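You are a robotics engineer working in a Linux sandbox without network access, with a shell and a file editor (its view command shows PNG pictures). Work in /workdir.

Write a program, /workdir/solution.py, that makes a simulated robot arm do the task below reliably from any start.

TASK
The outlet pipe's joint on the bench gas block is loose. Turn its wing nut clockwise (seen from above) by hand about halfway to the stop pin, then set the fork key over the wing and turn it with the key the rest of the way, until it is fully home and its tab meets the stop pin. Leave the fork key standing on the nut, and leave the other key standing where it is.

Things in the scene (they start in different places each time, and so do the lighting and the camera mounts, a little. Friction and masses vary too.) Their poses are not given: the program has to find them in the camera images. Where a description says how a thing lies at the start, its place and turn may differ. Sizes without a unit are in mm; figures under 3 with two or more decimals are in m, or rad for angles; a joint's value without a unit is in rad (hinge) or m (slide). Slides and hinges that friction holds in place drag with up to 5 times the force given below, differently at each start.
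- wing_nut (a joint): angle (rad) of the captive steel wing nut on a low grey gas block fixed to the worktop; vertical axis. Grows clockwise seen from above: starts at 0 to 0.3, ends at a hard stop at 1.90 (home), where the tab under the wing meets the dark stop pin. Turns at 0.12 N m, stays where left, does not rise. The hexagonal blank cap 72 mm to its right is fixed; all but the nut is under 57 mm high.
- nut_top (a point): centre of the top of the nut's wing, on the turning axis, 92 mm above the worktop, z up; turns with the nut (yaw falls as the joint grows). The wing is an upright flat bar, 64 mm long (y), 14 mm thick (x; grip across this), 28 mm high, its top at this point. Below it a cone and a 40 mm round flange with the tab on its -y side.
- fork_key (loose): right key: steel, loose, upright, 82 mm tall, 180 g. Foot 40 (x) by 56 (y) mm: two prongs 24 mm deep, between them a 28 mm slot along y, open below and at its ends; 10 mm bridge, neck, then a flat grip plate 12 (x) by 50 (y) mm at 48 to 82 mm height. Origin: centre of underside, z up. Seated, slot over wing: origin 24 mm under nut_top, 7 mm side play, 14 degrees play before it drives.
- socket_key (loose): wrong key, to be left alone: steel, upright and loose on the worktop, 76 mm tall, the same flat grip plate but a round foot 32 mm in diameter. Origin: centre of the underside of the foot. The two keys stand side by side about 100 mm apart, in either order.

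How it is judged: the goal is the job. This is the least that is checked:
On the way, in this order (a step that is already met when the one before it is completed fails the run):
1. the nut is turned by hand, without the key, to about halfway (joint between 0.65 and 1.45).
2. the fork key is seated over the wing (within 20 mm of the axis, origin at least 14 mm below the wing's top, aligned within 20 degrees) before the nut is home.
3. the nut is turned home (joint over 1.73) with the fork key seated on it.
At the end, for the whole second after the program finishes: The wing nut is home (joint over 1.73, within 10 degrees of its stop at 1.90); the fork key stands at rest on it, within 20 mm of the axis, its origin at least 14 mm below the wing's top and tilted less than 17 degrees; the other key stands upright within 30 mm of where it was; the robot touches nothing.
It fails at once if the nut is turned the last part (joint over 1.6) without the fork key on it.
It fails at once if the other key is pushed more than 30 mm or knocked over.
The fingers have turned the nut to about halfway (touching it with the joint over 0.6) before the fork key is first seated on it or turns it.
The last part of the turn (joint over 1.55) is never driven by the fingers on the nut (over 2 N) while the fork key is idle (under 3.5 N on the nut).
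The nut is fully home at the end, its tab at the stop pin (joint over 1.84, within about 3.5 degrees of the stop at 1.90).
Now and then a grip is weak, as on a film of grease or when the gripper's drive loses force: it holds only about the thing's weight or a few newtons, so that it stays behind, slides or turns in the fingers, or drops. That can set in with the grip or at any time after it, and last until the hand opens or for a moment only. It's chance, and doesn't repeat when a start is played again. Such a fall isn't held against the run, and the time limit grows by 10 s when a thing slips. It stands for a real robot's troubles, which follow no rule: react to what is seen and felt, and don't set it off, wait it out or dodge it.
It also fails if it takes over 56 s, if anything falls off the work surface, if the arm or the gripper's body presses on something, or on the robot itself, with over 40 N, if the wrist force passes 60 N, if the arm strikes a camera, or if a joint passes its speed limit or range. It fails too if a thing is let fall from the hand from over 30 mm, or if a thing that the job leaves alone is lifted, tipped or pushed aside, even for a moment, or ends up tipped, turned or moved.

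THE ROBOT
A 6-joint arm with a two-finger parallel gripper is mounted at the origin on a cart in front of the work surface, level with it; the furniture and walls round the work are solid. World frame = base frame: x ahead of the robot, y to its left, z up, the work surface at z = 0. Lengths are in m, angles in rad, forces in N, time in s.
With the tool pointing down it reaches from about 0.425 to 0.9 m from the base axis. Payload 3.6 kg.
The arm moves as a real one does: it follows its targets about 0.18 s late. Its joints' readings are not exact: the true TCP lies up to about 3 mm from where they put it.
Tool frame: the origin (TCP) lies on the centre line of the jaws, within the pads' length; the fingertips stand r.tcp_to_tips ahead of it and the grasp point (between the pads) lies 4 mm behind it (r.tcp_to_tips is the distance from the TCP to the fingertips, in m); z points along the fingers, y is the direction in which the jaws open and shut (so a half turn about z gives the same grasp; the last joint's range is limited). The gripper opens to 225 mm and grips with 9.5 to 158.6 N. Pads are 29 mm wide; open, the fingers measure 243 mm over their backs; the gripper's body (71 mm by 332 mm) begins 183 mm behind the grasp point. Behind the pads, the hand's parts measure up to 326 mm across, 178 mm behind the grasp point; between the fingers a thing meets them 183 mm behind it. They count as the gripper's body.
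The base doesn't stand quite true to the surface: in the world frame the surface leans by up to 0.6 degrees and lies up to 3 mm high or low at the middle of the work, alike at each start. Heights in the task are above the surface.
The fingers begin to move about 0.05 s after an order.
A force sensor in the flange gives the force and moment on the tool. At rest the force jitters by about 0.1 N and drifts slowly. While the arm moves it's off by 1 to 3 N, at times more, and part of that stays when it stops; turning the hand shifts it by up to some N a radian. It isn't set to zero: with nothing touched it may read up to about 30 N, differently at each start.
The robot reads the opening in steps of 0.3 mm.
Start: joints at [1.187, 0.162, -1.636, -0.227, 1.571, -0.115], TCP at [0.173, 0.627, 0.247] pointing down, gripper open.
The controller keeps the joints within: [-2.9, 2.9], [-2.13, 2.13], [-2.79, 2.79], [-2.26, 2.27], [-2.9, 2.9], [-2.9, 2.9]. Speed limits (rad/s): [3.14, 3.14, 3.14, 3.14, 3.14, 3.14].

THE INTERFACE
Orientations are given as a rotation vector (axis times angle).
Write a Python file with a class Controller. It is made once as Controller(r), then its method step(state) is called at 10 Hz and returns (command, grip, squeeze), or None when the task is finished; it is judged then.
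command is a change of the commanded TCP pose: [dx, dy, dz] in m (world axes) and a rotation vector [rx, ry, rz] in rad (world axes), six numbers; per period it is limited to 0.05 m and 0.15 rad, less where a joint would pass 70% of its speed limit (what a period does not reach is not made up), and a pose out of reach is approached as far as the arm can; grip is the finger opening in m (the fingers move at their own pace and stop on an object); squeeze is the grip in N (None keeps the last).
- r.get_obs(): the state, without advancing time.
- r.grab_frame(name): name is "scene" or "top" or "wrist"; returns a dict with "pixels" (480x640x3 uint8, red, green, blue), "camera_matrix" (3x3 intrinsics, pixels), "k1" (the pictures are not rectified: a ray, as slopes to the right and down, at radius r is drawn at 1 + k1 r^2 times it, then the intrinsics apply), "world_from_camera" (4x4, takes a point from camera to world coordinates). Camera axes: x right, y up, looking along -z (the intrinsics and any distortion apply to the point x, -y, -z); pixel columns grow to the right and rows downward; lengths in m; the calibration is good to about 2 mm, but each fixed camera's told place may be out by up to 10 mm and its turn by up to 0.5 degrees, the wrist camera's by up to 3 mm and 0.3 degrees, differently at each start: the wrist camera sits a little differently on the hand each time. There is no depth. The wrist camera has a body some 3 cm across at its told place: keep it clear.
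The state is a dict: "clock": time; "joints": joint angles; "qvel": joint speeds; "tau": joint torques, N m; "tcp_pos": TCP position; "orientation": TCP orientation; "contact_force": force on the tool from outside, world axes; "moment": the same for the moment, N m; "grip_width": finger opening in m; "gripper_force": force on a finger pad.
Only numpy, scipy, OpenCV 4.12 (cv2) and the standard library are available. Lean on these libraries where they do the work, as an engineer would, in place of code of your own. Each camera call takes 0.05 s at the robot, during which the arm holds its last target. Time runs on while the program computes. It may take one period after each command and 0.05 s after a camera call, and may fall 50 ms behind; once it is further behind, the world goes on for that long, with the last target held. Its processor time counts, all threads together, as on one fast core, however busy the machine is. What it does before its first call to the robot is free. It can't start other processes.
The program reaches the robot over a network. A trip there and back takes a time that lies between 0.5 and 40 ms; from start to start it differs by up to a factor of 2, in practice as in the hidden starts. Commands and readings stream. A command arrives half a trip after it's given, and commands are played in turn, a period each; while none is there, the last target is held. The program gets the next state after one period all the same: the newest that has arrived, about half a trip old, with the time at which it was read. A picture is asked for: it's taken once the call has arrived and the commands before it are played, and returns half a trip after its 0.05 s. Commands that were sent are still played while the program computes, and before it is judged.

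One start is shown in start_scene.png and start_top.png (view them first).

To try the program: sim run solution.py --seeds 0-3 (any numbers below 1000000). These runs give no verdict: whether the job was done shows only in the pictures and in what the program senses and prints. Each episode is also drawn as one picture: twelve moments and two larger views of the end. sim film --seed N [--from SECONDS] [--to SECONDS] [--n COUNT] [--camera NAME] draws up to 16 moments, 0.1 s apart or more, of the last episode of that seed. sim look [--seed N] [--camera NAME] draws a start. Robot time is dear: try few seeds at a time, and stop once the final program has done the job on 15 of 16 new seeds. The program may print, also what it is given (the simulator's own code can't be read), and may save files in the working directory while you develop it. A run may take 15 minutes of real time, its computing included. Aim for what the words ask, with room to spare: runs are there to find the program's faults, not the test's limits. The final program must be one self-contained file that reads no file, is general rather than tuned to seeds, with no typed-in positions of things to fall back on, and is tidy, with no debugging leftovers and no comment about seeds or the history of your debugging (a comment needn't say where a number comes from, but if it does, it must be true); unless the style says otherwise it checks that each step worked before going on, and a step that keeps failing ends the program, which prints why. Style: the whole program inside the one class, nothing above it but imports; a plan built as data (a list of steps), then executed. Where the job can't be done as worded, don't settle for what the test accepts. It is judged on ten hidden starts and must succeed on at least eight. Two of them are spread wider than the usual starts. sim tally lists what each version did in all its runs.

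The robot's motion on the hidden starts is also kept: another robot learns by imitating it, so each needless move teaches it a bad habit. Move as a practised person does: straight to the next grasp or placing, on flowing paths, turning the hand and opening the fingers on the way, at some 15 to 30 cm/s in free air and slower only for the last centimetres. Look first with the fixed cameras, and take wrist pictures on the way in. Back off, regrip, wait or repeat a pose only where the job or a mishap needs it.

```bash
cd /workdir; ls -la; sim --help; nproc; python -V
```

View /workdir/start_scene.png

View /workdir/start_top.png

```text
total 860
drwxr-xr-x  3 agent agent   4096 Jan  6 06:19 .
drwxr-xr-x 23 root  root    4096 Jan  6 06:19 ..
drwxr-xr-x  2 agent agent   4096 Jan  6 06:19 pics
-rw-r--r--  1 agent agent 537890 Jan  1  1970 start_scene.png
-rw-r--r--  1 agent agent 324768 Jan  1  1970 start_top.png
usage: sim [-h] {run,look,film,tally} ...

positional arguments:
  {run,look,film,tally}

options:
  -h, --help            show this help message and exit
4
Python 3.13.15
```

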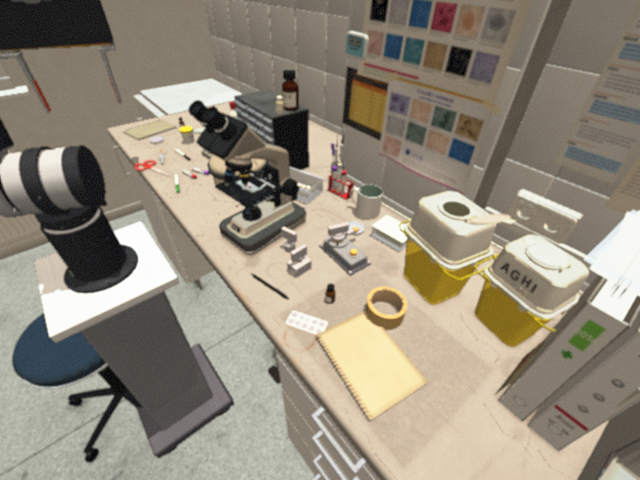

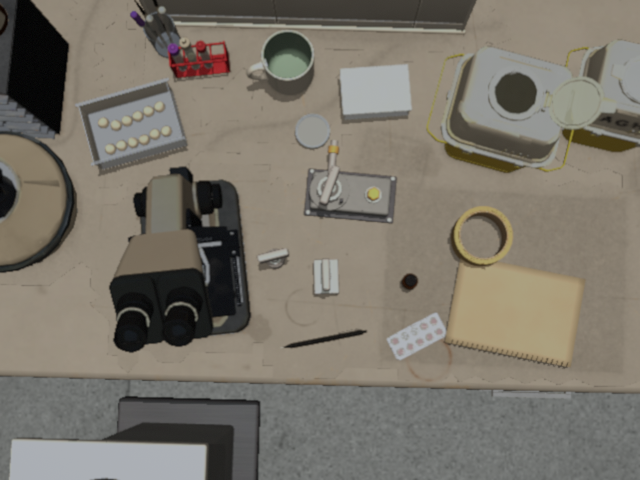

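```bash
cd /workdir; sim run --help; sim look --help; sim film --help; sim tally; ls pics; for s in 1 2 3 4 5 6; do sim look --seed $s --camera top; done; sim look --seed 1 --camera wrist; ls pics
```

```text
usage: sim run [-h] [--seeds SEEDS] [--film] program

positional arguments:
  program

options:
  -h, --help     show this help message and exit
  --seeds SEEDS
  --film
usage: sim look [-h] [--seed SEED] [--camera CAMERA]

options:
  -h, --help       show this help message and exit
  --seed SEED
  --camera CAMERA
usage: sim film [-h] [--seed SEED] [--from START] [--to STOP] [--n N]
                [--camera CAMERA]

options:
  -h, --help       show this help message and exit
  --seed SEED
  --from START
  --to STOP
  --n N
  --camera CAMERA
no runs yet
picture: /workdir/pics/look_1.png
picture: /workdir/pics/look_2.png
picture: /workdir/pics/look_3.png
picture: /workdir/pics/look_4.png
picture: /workdir/pics/look_5.png
picture: /workdir/pics/look_6.png
picture: /workdir/pics/look_7.png
look_1.png
look_2.png
look_3.png
look_4.png
look_5.png
look_6.png
look_7.png
```

```bash
cd /workdir; python -c "
import cv2,numpy as np
I=[cv2.imread(f'pics/look_{i}.png') for i in range(1,7)]
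print(I[0].shape)
cv2.imwrite('m.png',np.vstack([np.hstack(I[:3]),np.hstack(I[3:])]))"; pip list 2>/dev/null
```

View /workdir/m.png

View /workdir/pics/look_7.png

```text
(480, 640, 3)
```

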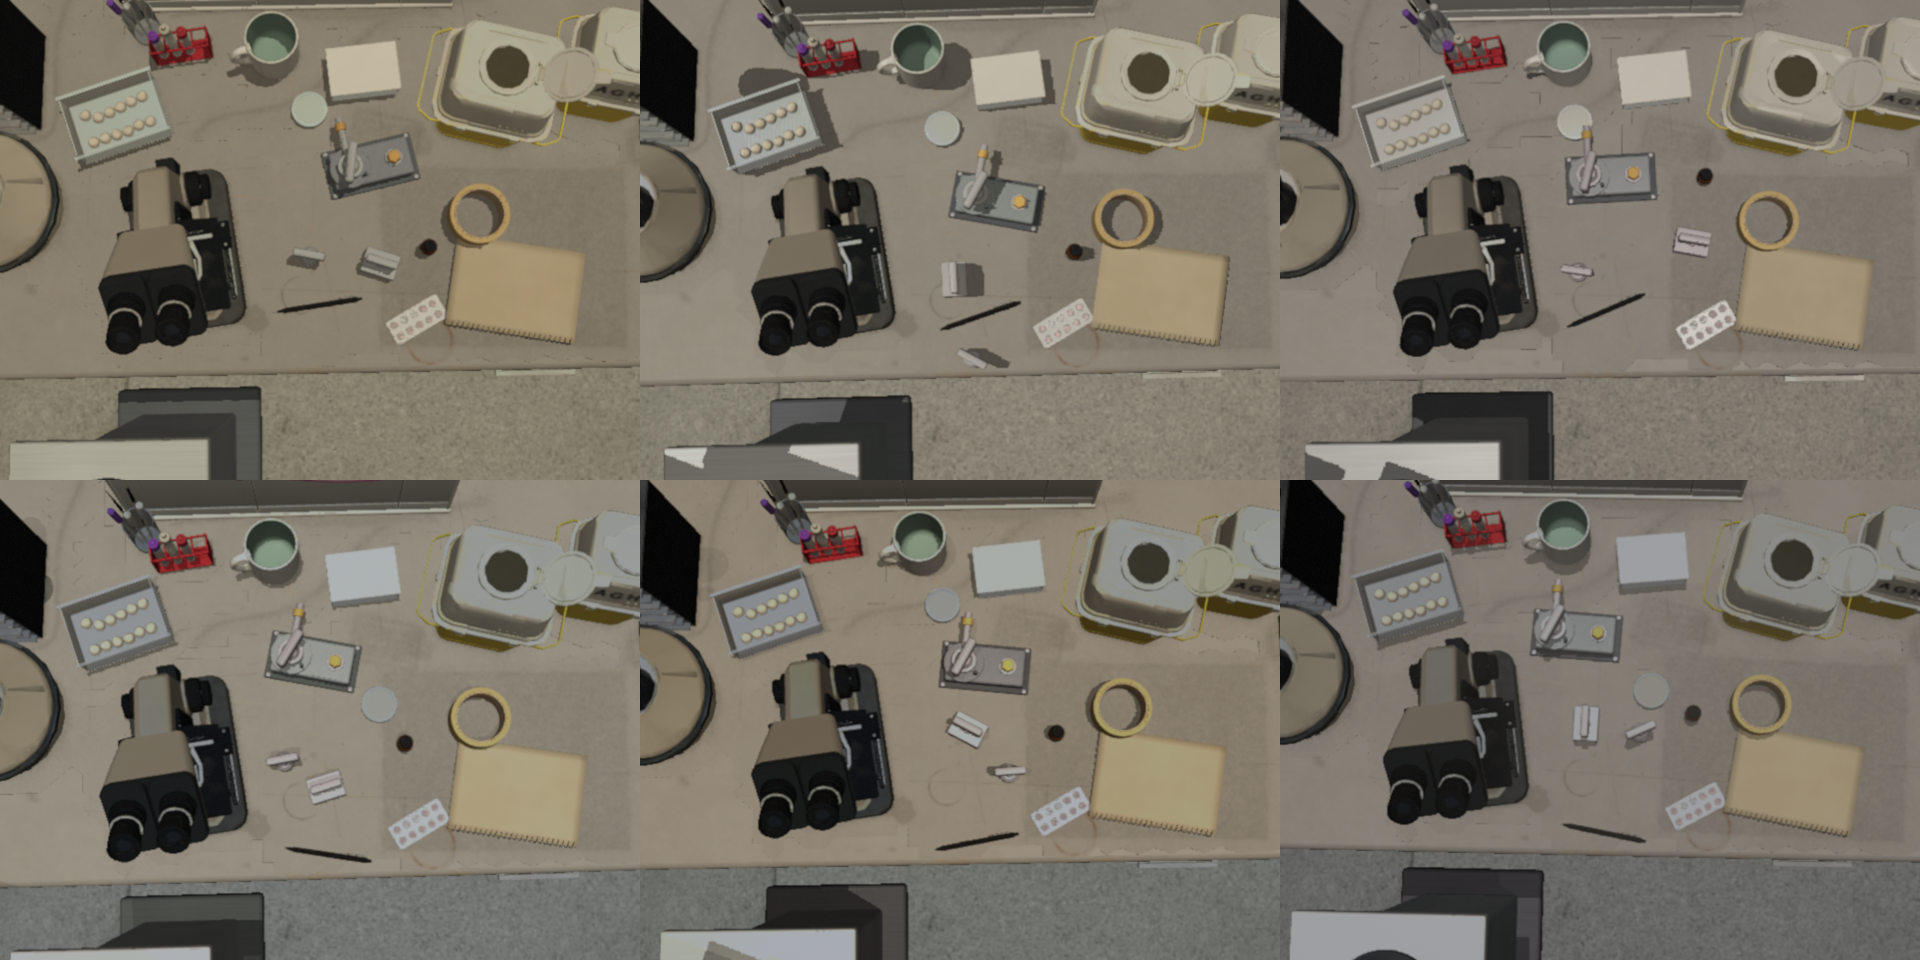

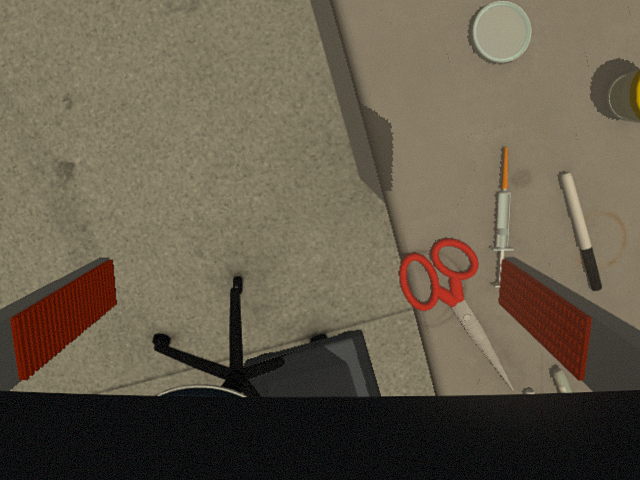

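```bash
cd /workdir; mkdir -p d; cat > p0.py <<'E'
import numpy as np, pickle, os, time
class Controller:
    def __init__(s,r):
        s.r=r
    def step(s,st):
        F={n:s.r.grab_frame(n) for n in ("top","scene","wrist")}
        k=len([f for f in os.listdir('/workdir/d') if f.startswith('s')])
        pickle.dump((st,F),open(f'/workdir/d/s{k}.pkl','wb'))
        np.set_printoptions(precision=4,suppress=True)
        if k<2:
            print(st, s.r.tcp_to_tips, [a for a in dir(s.r) if a[0]!='_'])
            for n in F: print(n,{a:b for a,b in F[n].items() if a!='pixels'})
        return None
E
sim run p0.py --seeds 0-1; ls d pics
```

```text
seed 0: ran (1.49 s)
  peaks (forces smoothed over 0.04 s; joint_speed as a share of its limit): {'wrist_N': 0.29, 'joint_speed': 0.0}
  printed:
    {'clock': 0.0, 'joints': array([ 1.1867,  0.1618, -1.6363, -0.2264,  1.5708, -0.1154]), 'qvel': array([ 0.0008, -0.0005, -0.0013, -0.0001, -0.0013, -0.0002]), 'tau': array([ -0.2684, -59.4977,  45.9711, -11.0846,  -0.0181,   0.0026]), 'tcp_pos': array([0.1725, 0.6264, 0.2461]), 'orientation': array([ 2.4987,  1.9035, -0.0012]), 'contact_force': array([  6.8455,  13.2329, -22.17  ]), 'moment': array([ 0.3361, -0.4159, -0.1429]), 'gripper_force': 0.0, 'grip_width': 0.224924} 0.008 ['Unreachable', 'get_obs', 'grab_frame', 'tcp_to_tips']
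    top {'camera_matrix': array([[854.0296,   0.    , 336.9481],
           [  0.    , 854.0296, 249.6973],
           [  0.    ,   0.    ,   1.    ]]), 'k1': -0.02082625446487433, 'world_from_camera': array([[-0.0002,  0.9952, -0.0974,  0.3466],
           [-1.    ,  0.    ,  0.002 , -0.3451],
           [ 0.002 ,  0.0974,  0.9952,  1.3896],
           [ 0.    ,  0.    ,  0.    ,  1.    ]])}
    scene {'camera_matrix': array([[318.4908,   0.    , 321.2741],
           [  0.    , 318.4908, 238.6033],
           [  0.    ,   0.    ,   1.    ]]), 'k1': -0.015012869333383324, 'world_from_camera': array([[ 0.7729,  0.4379, -0.4592,  0.0624],
           [-0.6338,  0.4959, -0.5936, -0.8748],
           [-0.0322,  0.7499,  0.6608,  0.633 ],
           [ 0.    ,  0.    ,  0.    ,  1.    ]])}
    wrist {'camera_matrix': array([[525.3696,   0.    , 322.0575],
           [  0.    , 525.3696, 241.3151],
           [  0.    ,   0.    ,   1.    ]]), 'k1': -0.10395790326455324, 'world_from_camera': array([[ 0.9639,  0.2607,  0.0537,  0.2009],
           [-0.2662,  0.9445,  0.1926,  0.7034],
           [-0.0005, -0.1999,  0.9798,  0.5318],
           [ 0.    ,  0.    ,  0.    ,  1.    ]])}
seed 1: ran (1.48 s)
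  peaks (forces smoothed over 0.04 s; joint_speed as a share of its limit): {'wrist_N': 0.29, 'joint_speed': 0.0}
  printed:
    {'clock': 0.0, 'joints': array([ 1.1867,  0.1619, -1.6363, -0.2264,  1.5708, -0.1153]), 'qvel': array([-0.0004,  0.0003, -0.001 ,  0.0005,  0.002 ,  0.0013]), 'tau': array([ -0.267 , -59.5059,  45.9742, -11.0836,  -0.0112,   0.006 ]), 'tcp_pos': array([0.1725, 0.6264, 0.246 ]), 'orientation': array([ 2.4987,  1.9035, -0.0012]), 'contact_force': array([  1.9915, -12.5613,  -5.7154]), 'moment': array([-0.1295,  0.0511, -0.1355]), 'gripper_force': 0.0, 'grip_width': 0.224924} 0.008 ['Unreachable', 'get_obs', 'grab_frame', 'tcp_to_tips']
    top {'camera_matrix': array([[854.0296,   0.    , 336.9481],
           [  0.    , 854.0296, 249.6973],
           [  0.    ,   0.    ,   1.    ]]), 'k1': -0.02082625446487433, 'world_from_camera': array([[-0.0191,  0.9971, -0.0732,  0.3414],
           [-0.9998, -0.0188,  0.0044, -0.3543],
           [ 0.003 ,  0.0733,  0.9973,  1.382 ],
           [ 0.    ,  0.    ,  0.    ,  1.    ]])}
    scene {'camera_matrix': array([[318.4908,   0.    , 321.2741],
           [  0.    , 318.4908, 238.6033],
           [  0.    ,   0.    ,   1.    ]]), 'k1': -0.015012869333383324, 'world_from_camera': array([[ 0.775 ,  0.4177, -0.4742,  0.0803],
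           [-0.6319,  0.5038, -0.5889, -0.8553],
           [-0.0071,  0.7561,  0.6544,  0.6318],
           [ 0.    ,  0.    ,  0.    ,  1.    ]])}
    wrist {'camera_matrix': array([[525.3696,   0.    , 322.0575],
           [  0.    , 525.3696, 241.3151],
           [  0.    ,   0.    ,   1.    ]]), 'k1': -0.10395790326455324, 'world_from_camera': array([[ 0.9639,  0.2607,  0.0537,  0.2009],
           [-0.2662,  0.9445,  0.1926,  0.7034],
           [-0.0005, -0.1999,  0.9798,  0.5318],
           [ 0.    ,  0.    ,  0.    ,  1.    ]])}
2 run
d:
s0.pkl
s1.pkl

pics:
look_1.png
look_2.png
look_3.png
look_4.png
look_5.png
look_6.png
look_7.png
```

```bash
cd /workdir; cat > u.py <<'E'
import numpy as np, pickle, cv2
from scipy.spatial.transform import Rotation as Ro
np.set_printoptions(precision=4,suppress=True,linewidth=160)
def proj(f,P):
    T=f['world_from_camera'];K=f['camera_matrix']
    c=(np.asarray(P,float)-T[:3,3])@T[:3,:3]
    x=c[...,0]/-c[...,2];y=c[...,1]/c[...,2]
    d=1+f['k1']*(x*x+y*y)
    return np.stack([K[0,0]*x*d+K[0,2],K[1,1]*y*d+K[1,2]],-1)
def ray(f,uv):
    K=f['camera_matrix'];T=f['world_from_camera']
    p=cv2.undistortPoints(np.array(uv,float).reshape(-1,1,2),K,np.array([f['k1'],0,0,0])).reshape(-1,2)
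    d=np.c_[p[:,0],-p[:,1],-np.ones(len(p))]@T[:3,:3].T
    return T[:3,3],d
def back(f,uv,z):
    o,d=ray(f,uv);return o+d*((z-o[2])/d[:,2])[:,None]
def tri(*a):
    A=np.zeros((3,3));b=np.zeros(3)
    for f,uv in a:
        o,d=ray(f,uv);d=d[0]/np.linalg.norm(d);M=np.eye(3)-np.outer(d,d);A+=M;b+=M@o
    return np.linalg.solve(A,b)
def crop(f,x0,y0,x1,y1,s):
    return cv2.resize(f['pixels'][y0:y1,x0:x1,::-1],None,fx=s,fy=s,interpolation=cv2.INTER_CUBIC)
E
python -c "
from u import *
st,F=pickle.load(open('d/s0.pkl','rb'))
cv2.imwrite('a.png',crop(F['top'],230,110,430,320,5))
cv2.imwrite('b.png',crop(F['scene'],170,60,430,320,4))
R=Ro.from_rotvec(st['orientation']).as_matrix();T=F['wrist']['world_from_camera']
print(R,R.T@(T[:3,3]-st['tcp_pos']),R.T@T[:3,:3])
f=F['top']
print(back(f,[[328,188]],.092),back(f,[[326,276],[273,256]],.08),back(f,[[374,194]],.055),back(f,[[245,180],[245,330],[320,385],[320,25]],0))
"
```

View /workdir/a.png

View /workdir/b.png

```text
[[ 0.2656  0.9641 -0.0004]
 [ 0.9641 -0.2656 -0.0008]
 [-0.0009 -0.0001 -1.    ]] [ 0.0815  0.0068 -0.2859] [[-0.0006  0.98    0.199 ]
 [ 1.      0.0005  0.0005]
 [ 0.0004  0.199  -0.98  ]]
[[ 0.5305 -0.3482  0.092 ]] [[ 0.3971 -0.3426  0.08  ]
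 [ 0.4292 -0.2622  0.08  ]] [[ 0.5251 -0.4199  0.055 ]] [[ 0.5597 -0.2125  0.    ]
 [ 0.3159 -0.2098  0.    ]
 [ 0.2257 -0.3291  0.    ]
 [ 0.8166 -0.3395  0.    ]]
```

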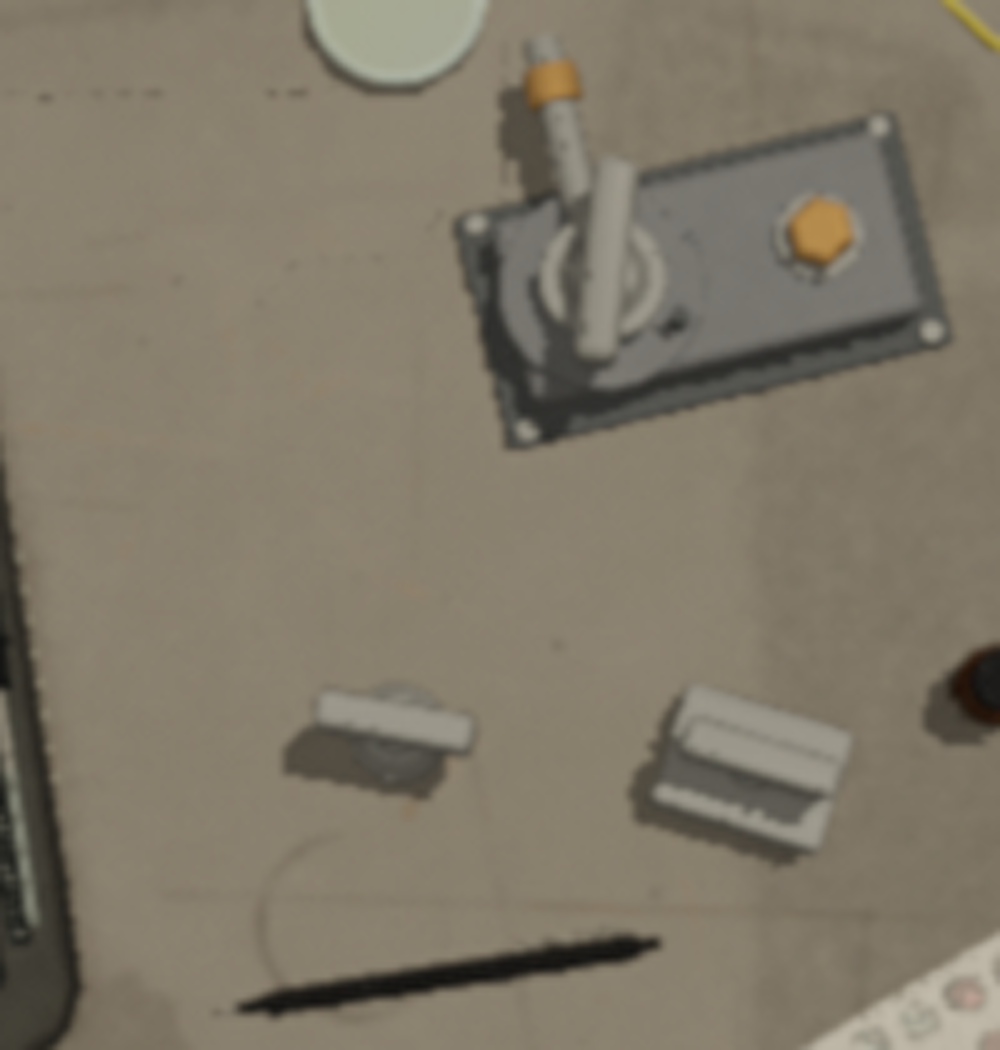

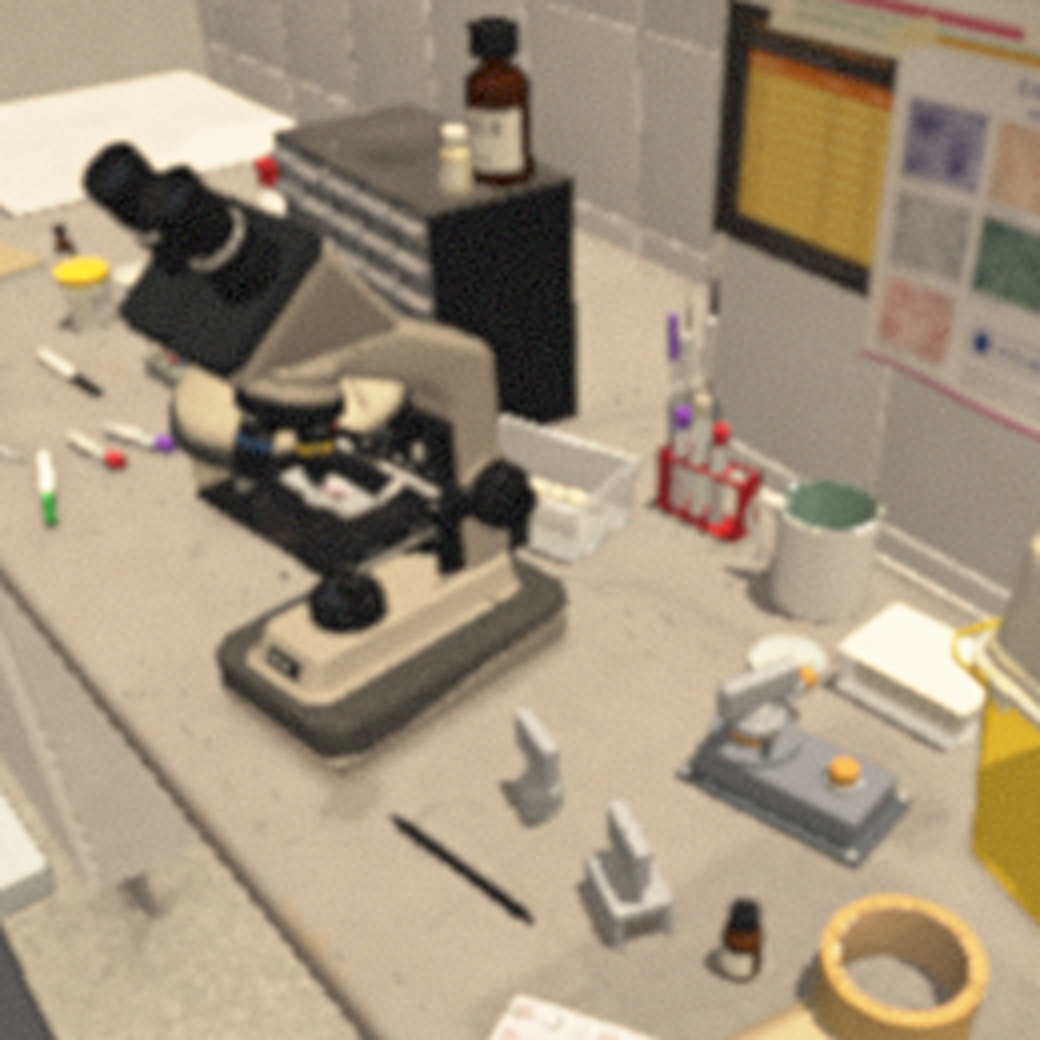

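```bash
cd /workdir; mkdir -p L; for s in $(seq 100 159); do p=$(sim look --seed $s --camera top | awk '{print $2}'); mv $p L/t$s.png; done; python -c "
from u import *
I=[cv2.imread(f'L/t{i}.png')[90:400,190:490] for i in range(100,160)]
for k in range(2):
  cv2.imwrite(f'm{k}.png',np.vstack([np.hstack(I[k*30+j*6:k*30+j*6+6]) for j in range(5)]))
st,F=pickle.load(open('d/s0.pkl','rb'))
a=crop(F['top'],60,140,280,380,4);a=(255*(a/255.)**.6).astype(np.uint8)
cv2.imwrite('a.png',a)
a=cv2.imread('L/t101.png');print(a.shape)
"
```

View /workdir/m0.png

View /workdir/m1.png

View /workdir/a.png

```text
(480, 640, 3)
```

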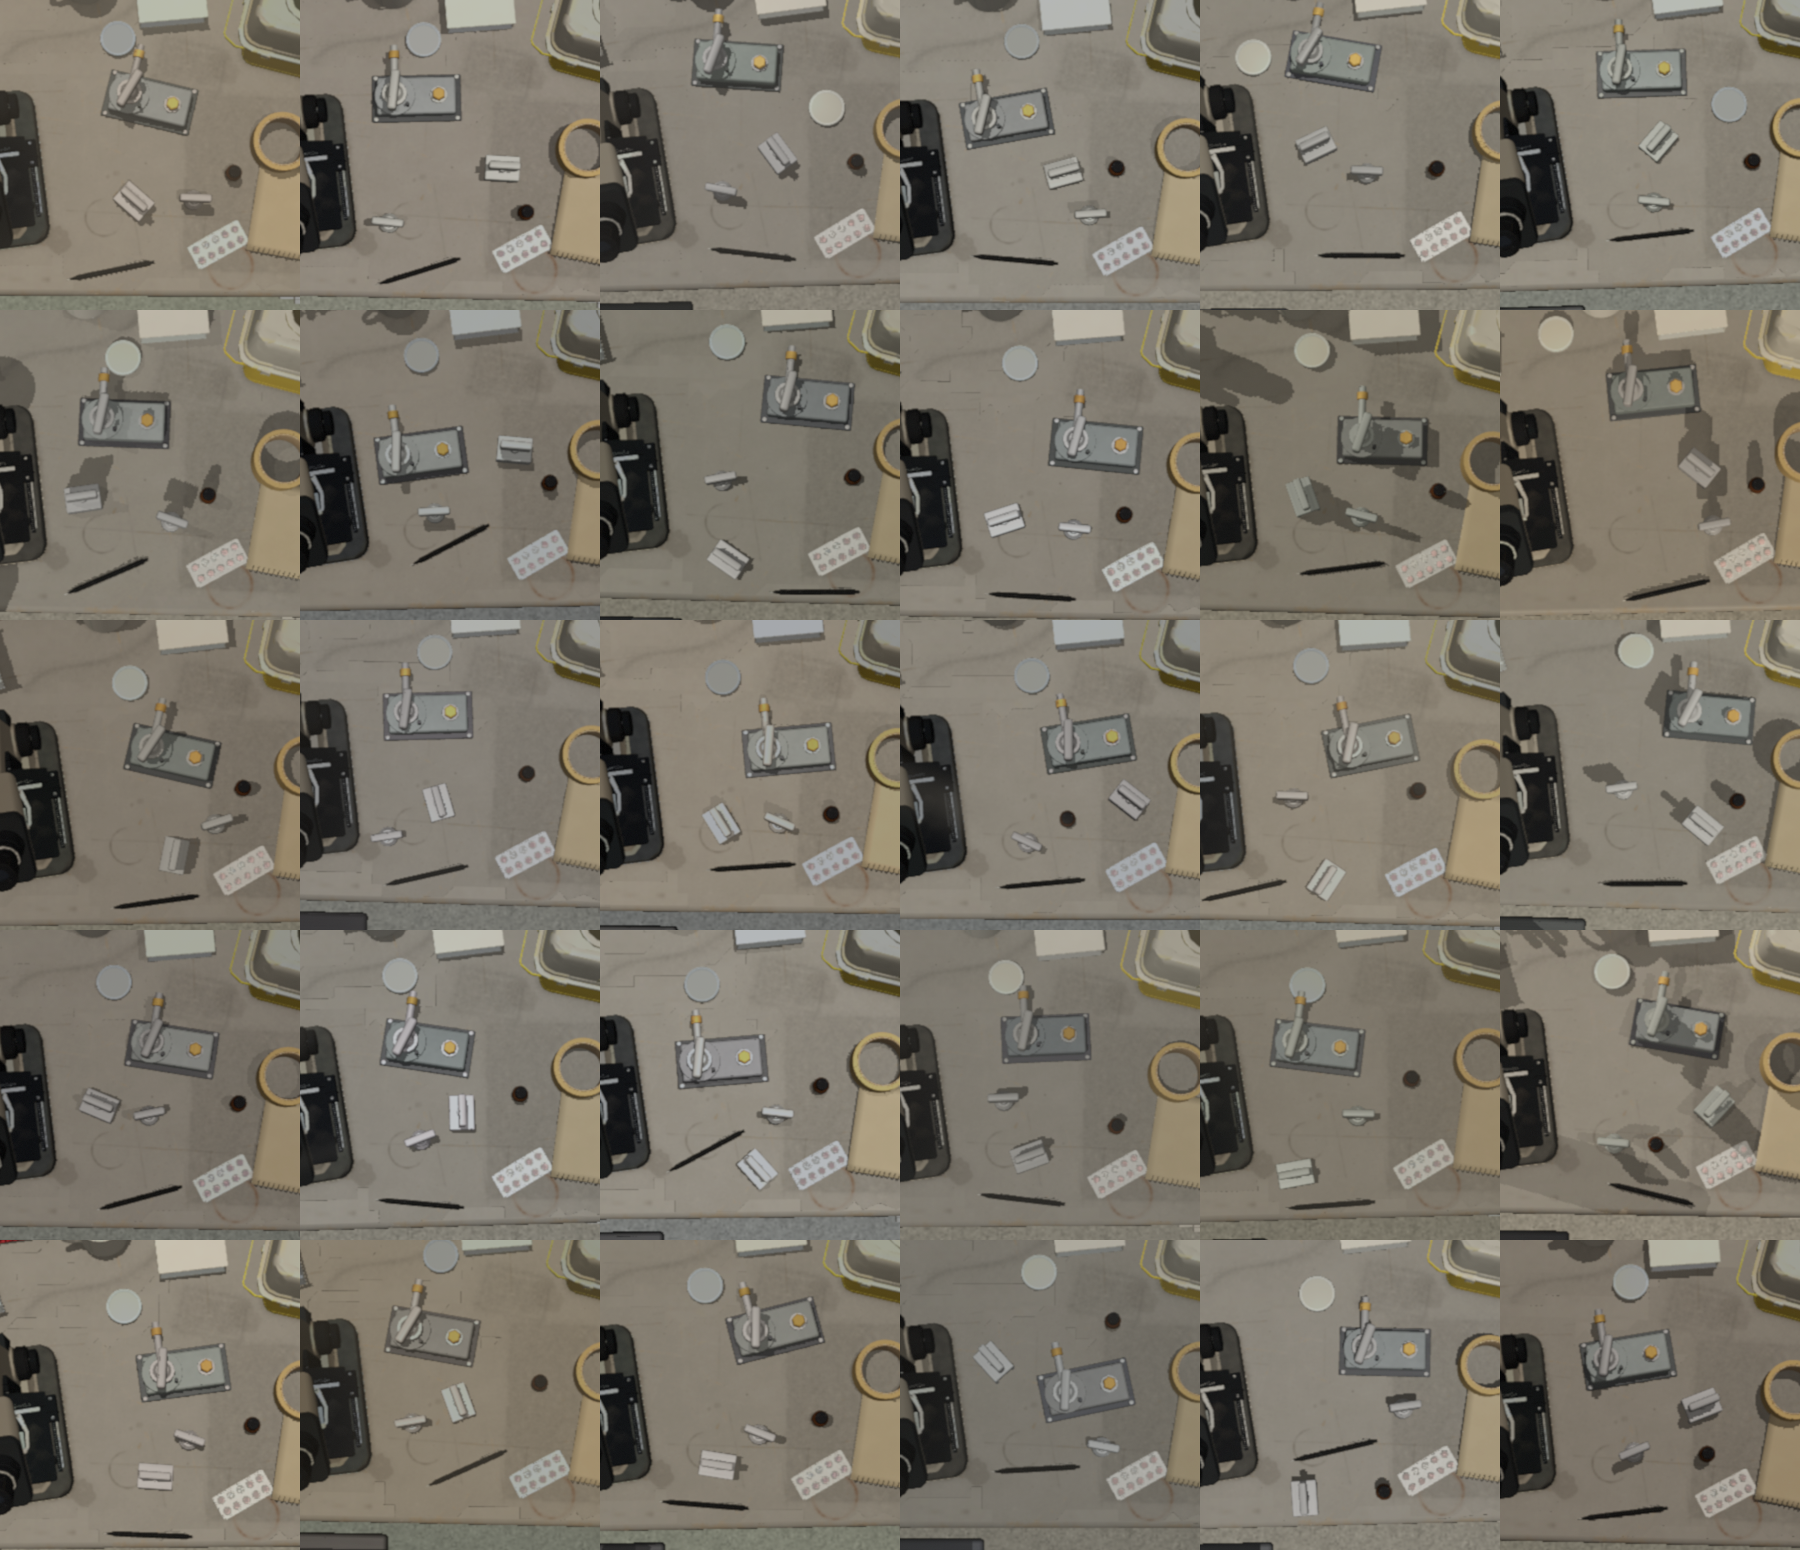

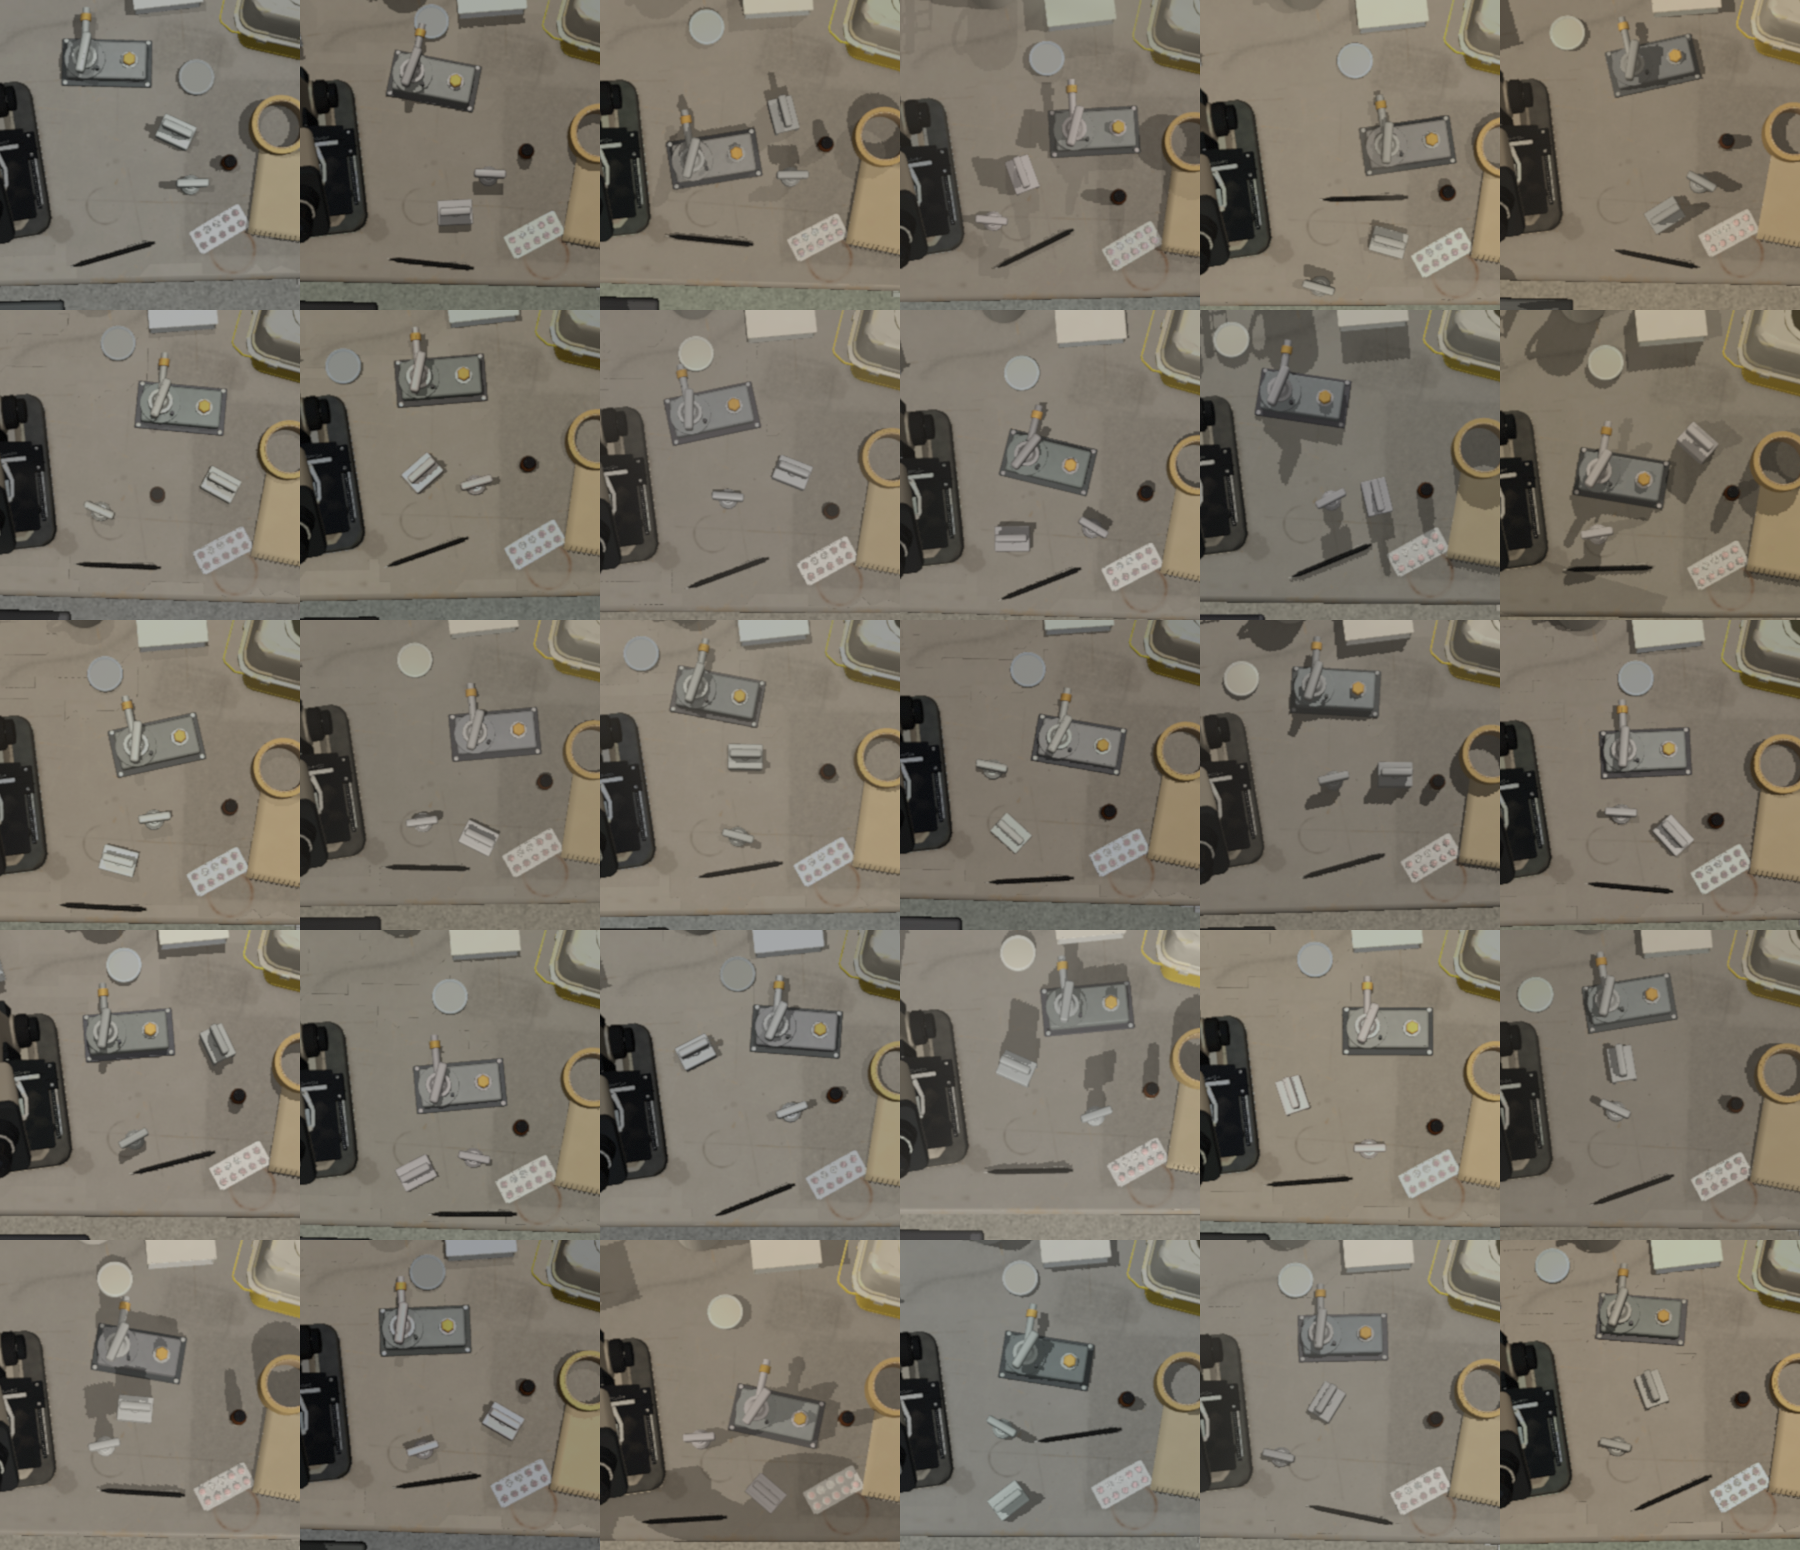

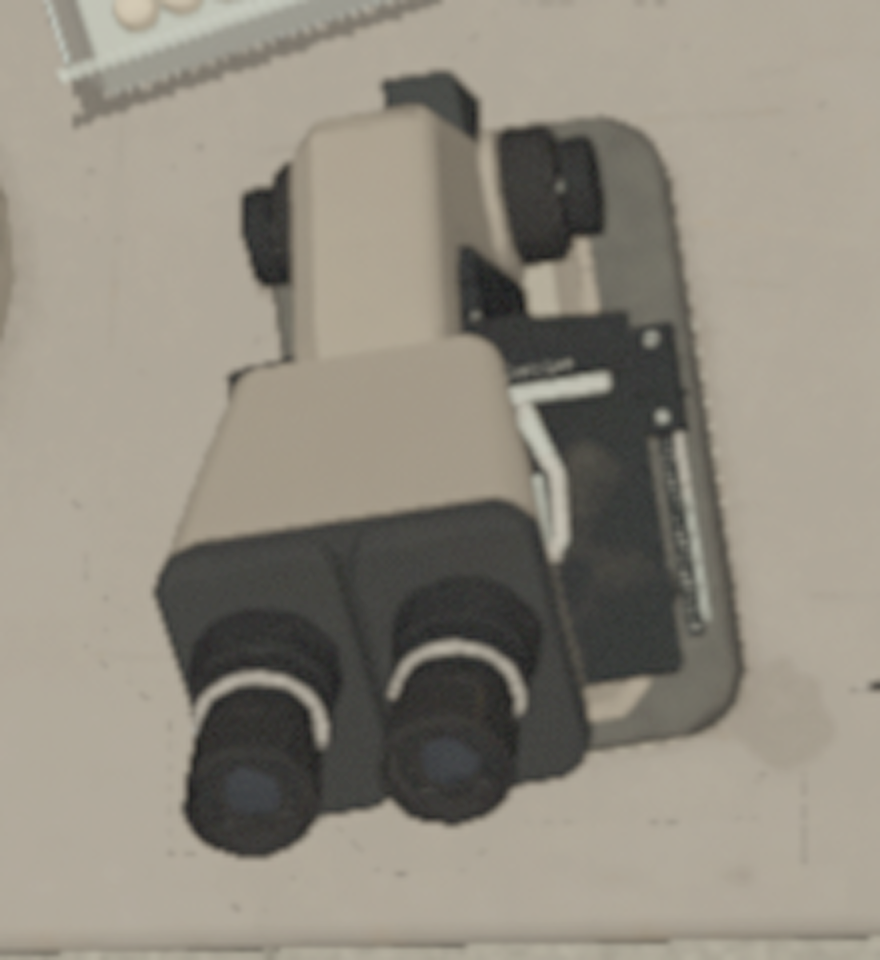

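```bash
cd /workdir; python -c "
from u import *
st,F=pickle.load(open('d/s0.pkl','rb'))
t=lambda x,y:(F['top'],[60+x/4,140+y/4]); s=lambda x,y:(F['scene'],[170+x/4,60+y/4])
for n,a,b in [('eyeR',t(450,760),s(165,185)),('eyeL',t(250,790),s(105,160)),('head top R',t(530,510),s(322,240)),('head low R',t(585,760),s(240,375)),('head backR',t(495,345),s(400,325)),('armback',t(430,110),s(490,350))]:
  p=tri(a,b);print(n,p,proj(a[0],p)-a[1],proj(b[0],p)-b[1])
f=F['top']
for px in [(275,500),(290,250),(280,300),(300,300)]: print(px,back(f,[px],.05))
# bin
for a,b in [([507,67],[455,208])]:
  print(tri((F['top'],a),(F['scene'],b)))
"; sim look --seed 0 --camera scene; sim look --seed 0
```

```text
eyeR [ 0.3296 -0.1719  0.4071] [ 1.6993 -4.1479] [-2.4987  0.0545]
eyeL [ 0.3214 -0.1148  0.4082] [ 1.3506 -3.4886] [-2.0141  0.0104]
head top R [ 0.4043 -0.1893  0.3644] [ 2.658  -5.2726] [-3.1362  0.1924]
head low R [ 0.3324 -0.1979  0.3075] [ 3.521  -7.9862] [-4.933   0.2704]
head backR [ 0.4615 -0.1662  0.2895] [ 2.5561 -4.6404] [-2.678   0.2282]
armback [ 0.548  -0.1357  0.2356] [ 2.8904 -4.7137] [-2.6273  0.2641]
(275, 500) [[ 0.0562 -0.2579  0.05  ]]
(290, 250) [[ 0.4401 -0.2868  0.05  ]]
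(280, 300) [[ 0.3623 -0.2701  0.05  ]]
(300, 300) [[ 0.3617 -0.3012  0.05  ]]
[ 0.6737 -0.597   0.2219]
picture: /workdir/pics/look_68.png
picture: /workdir/pics/look_69.png
```

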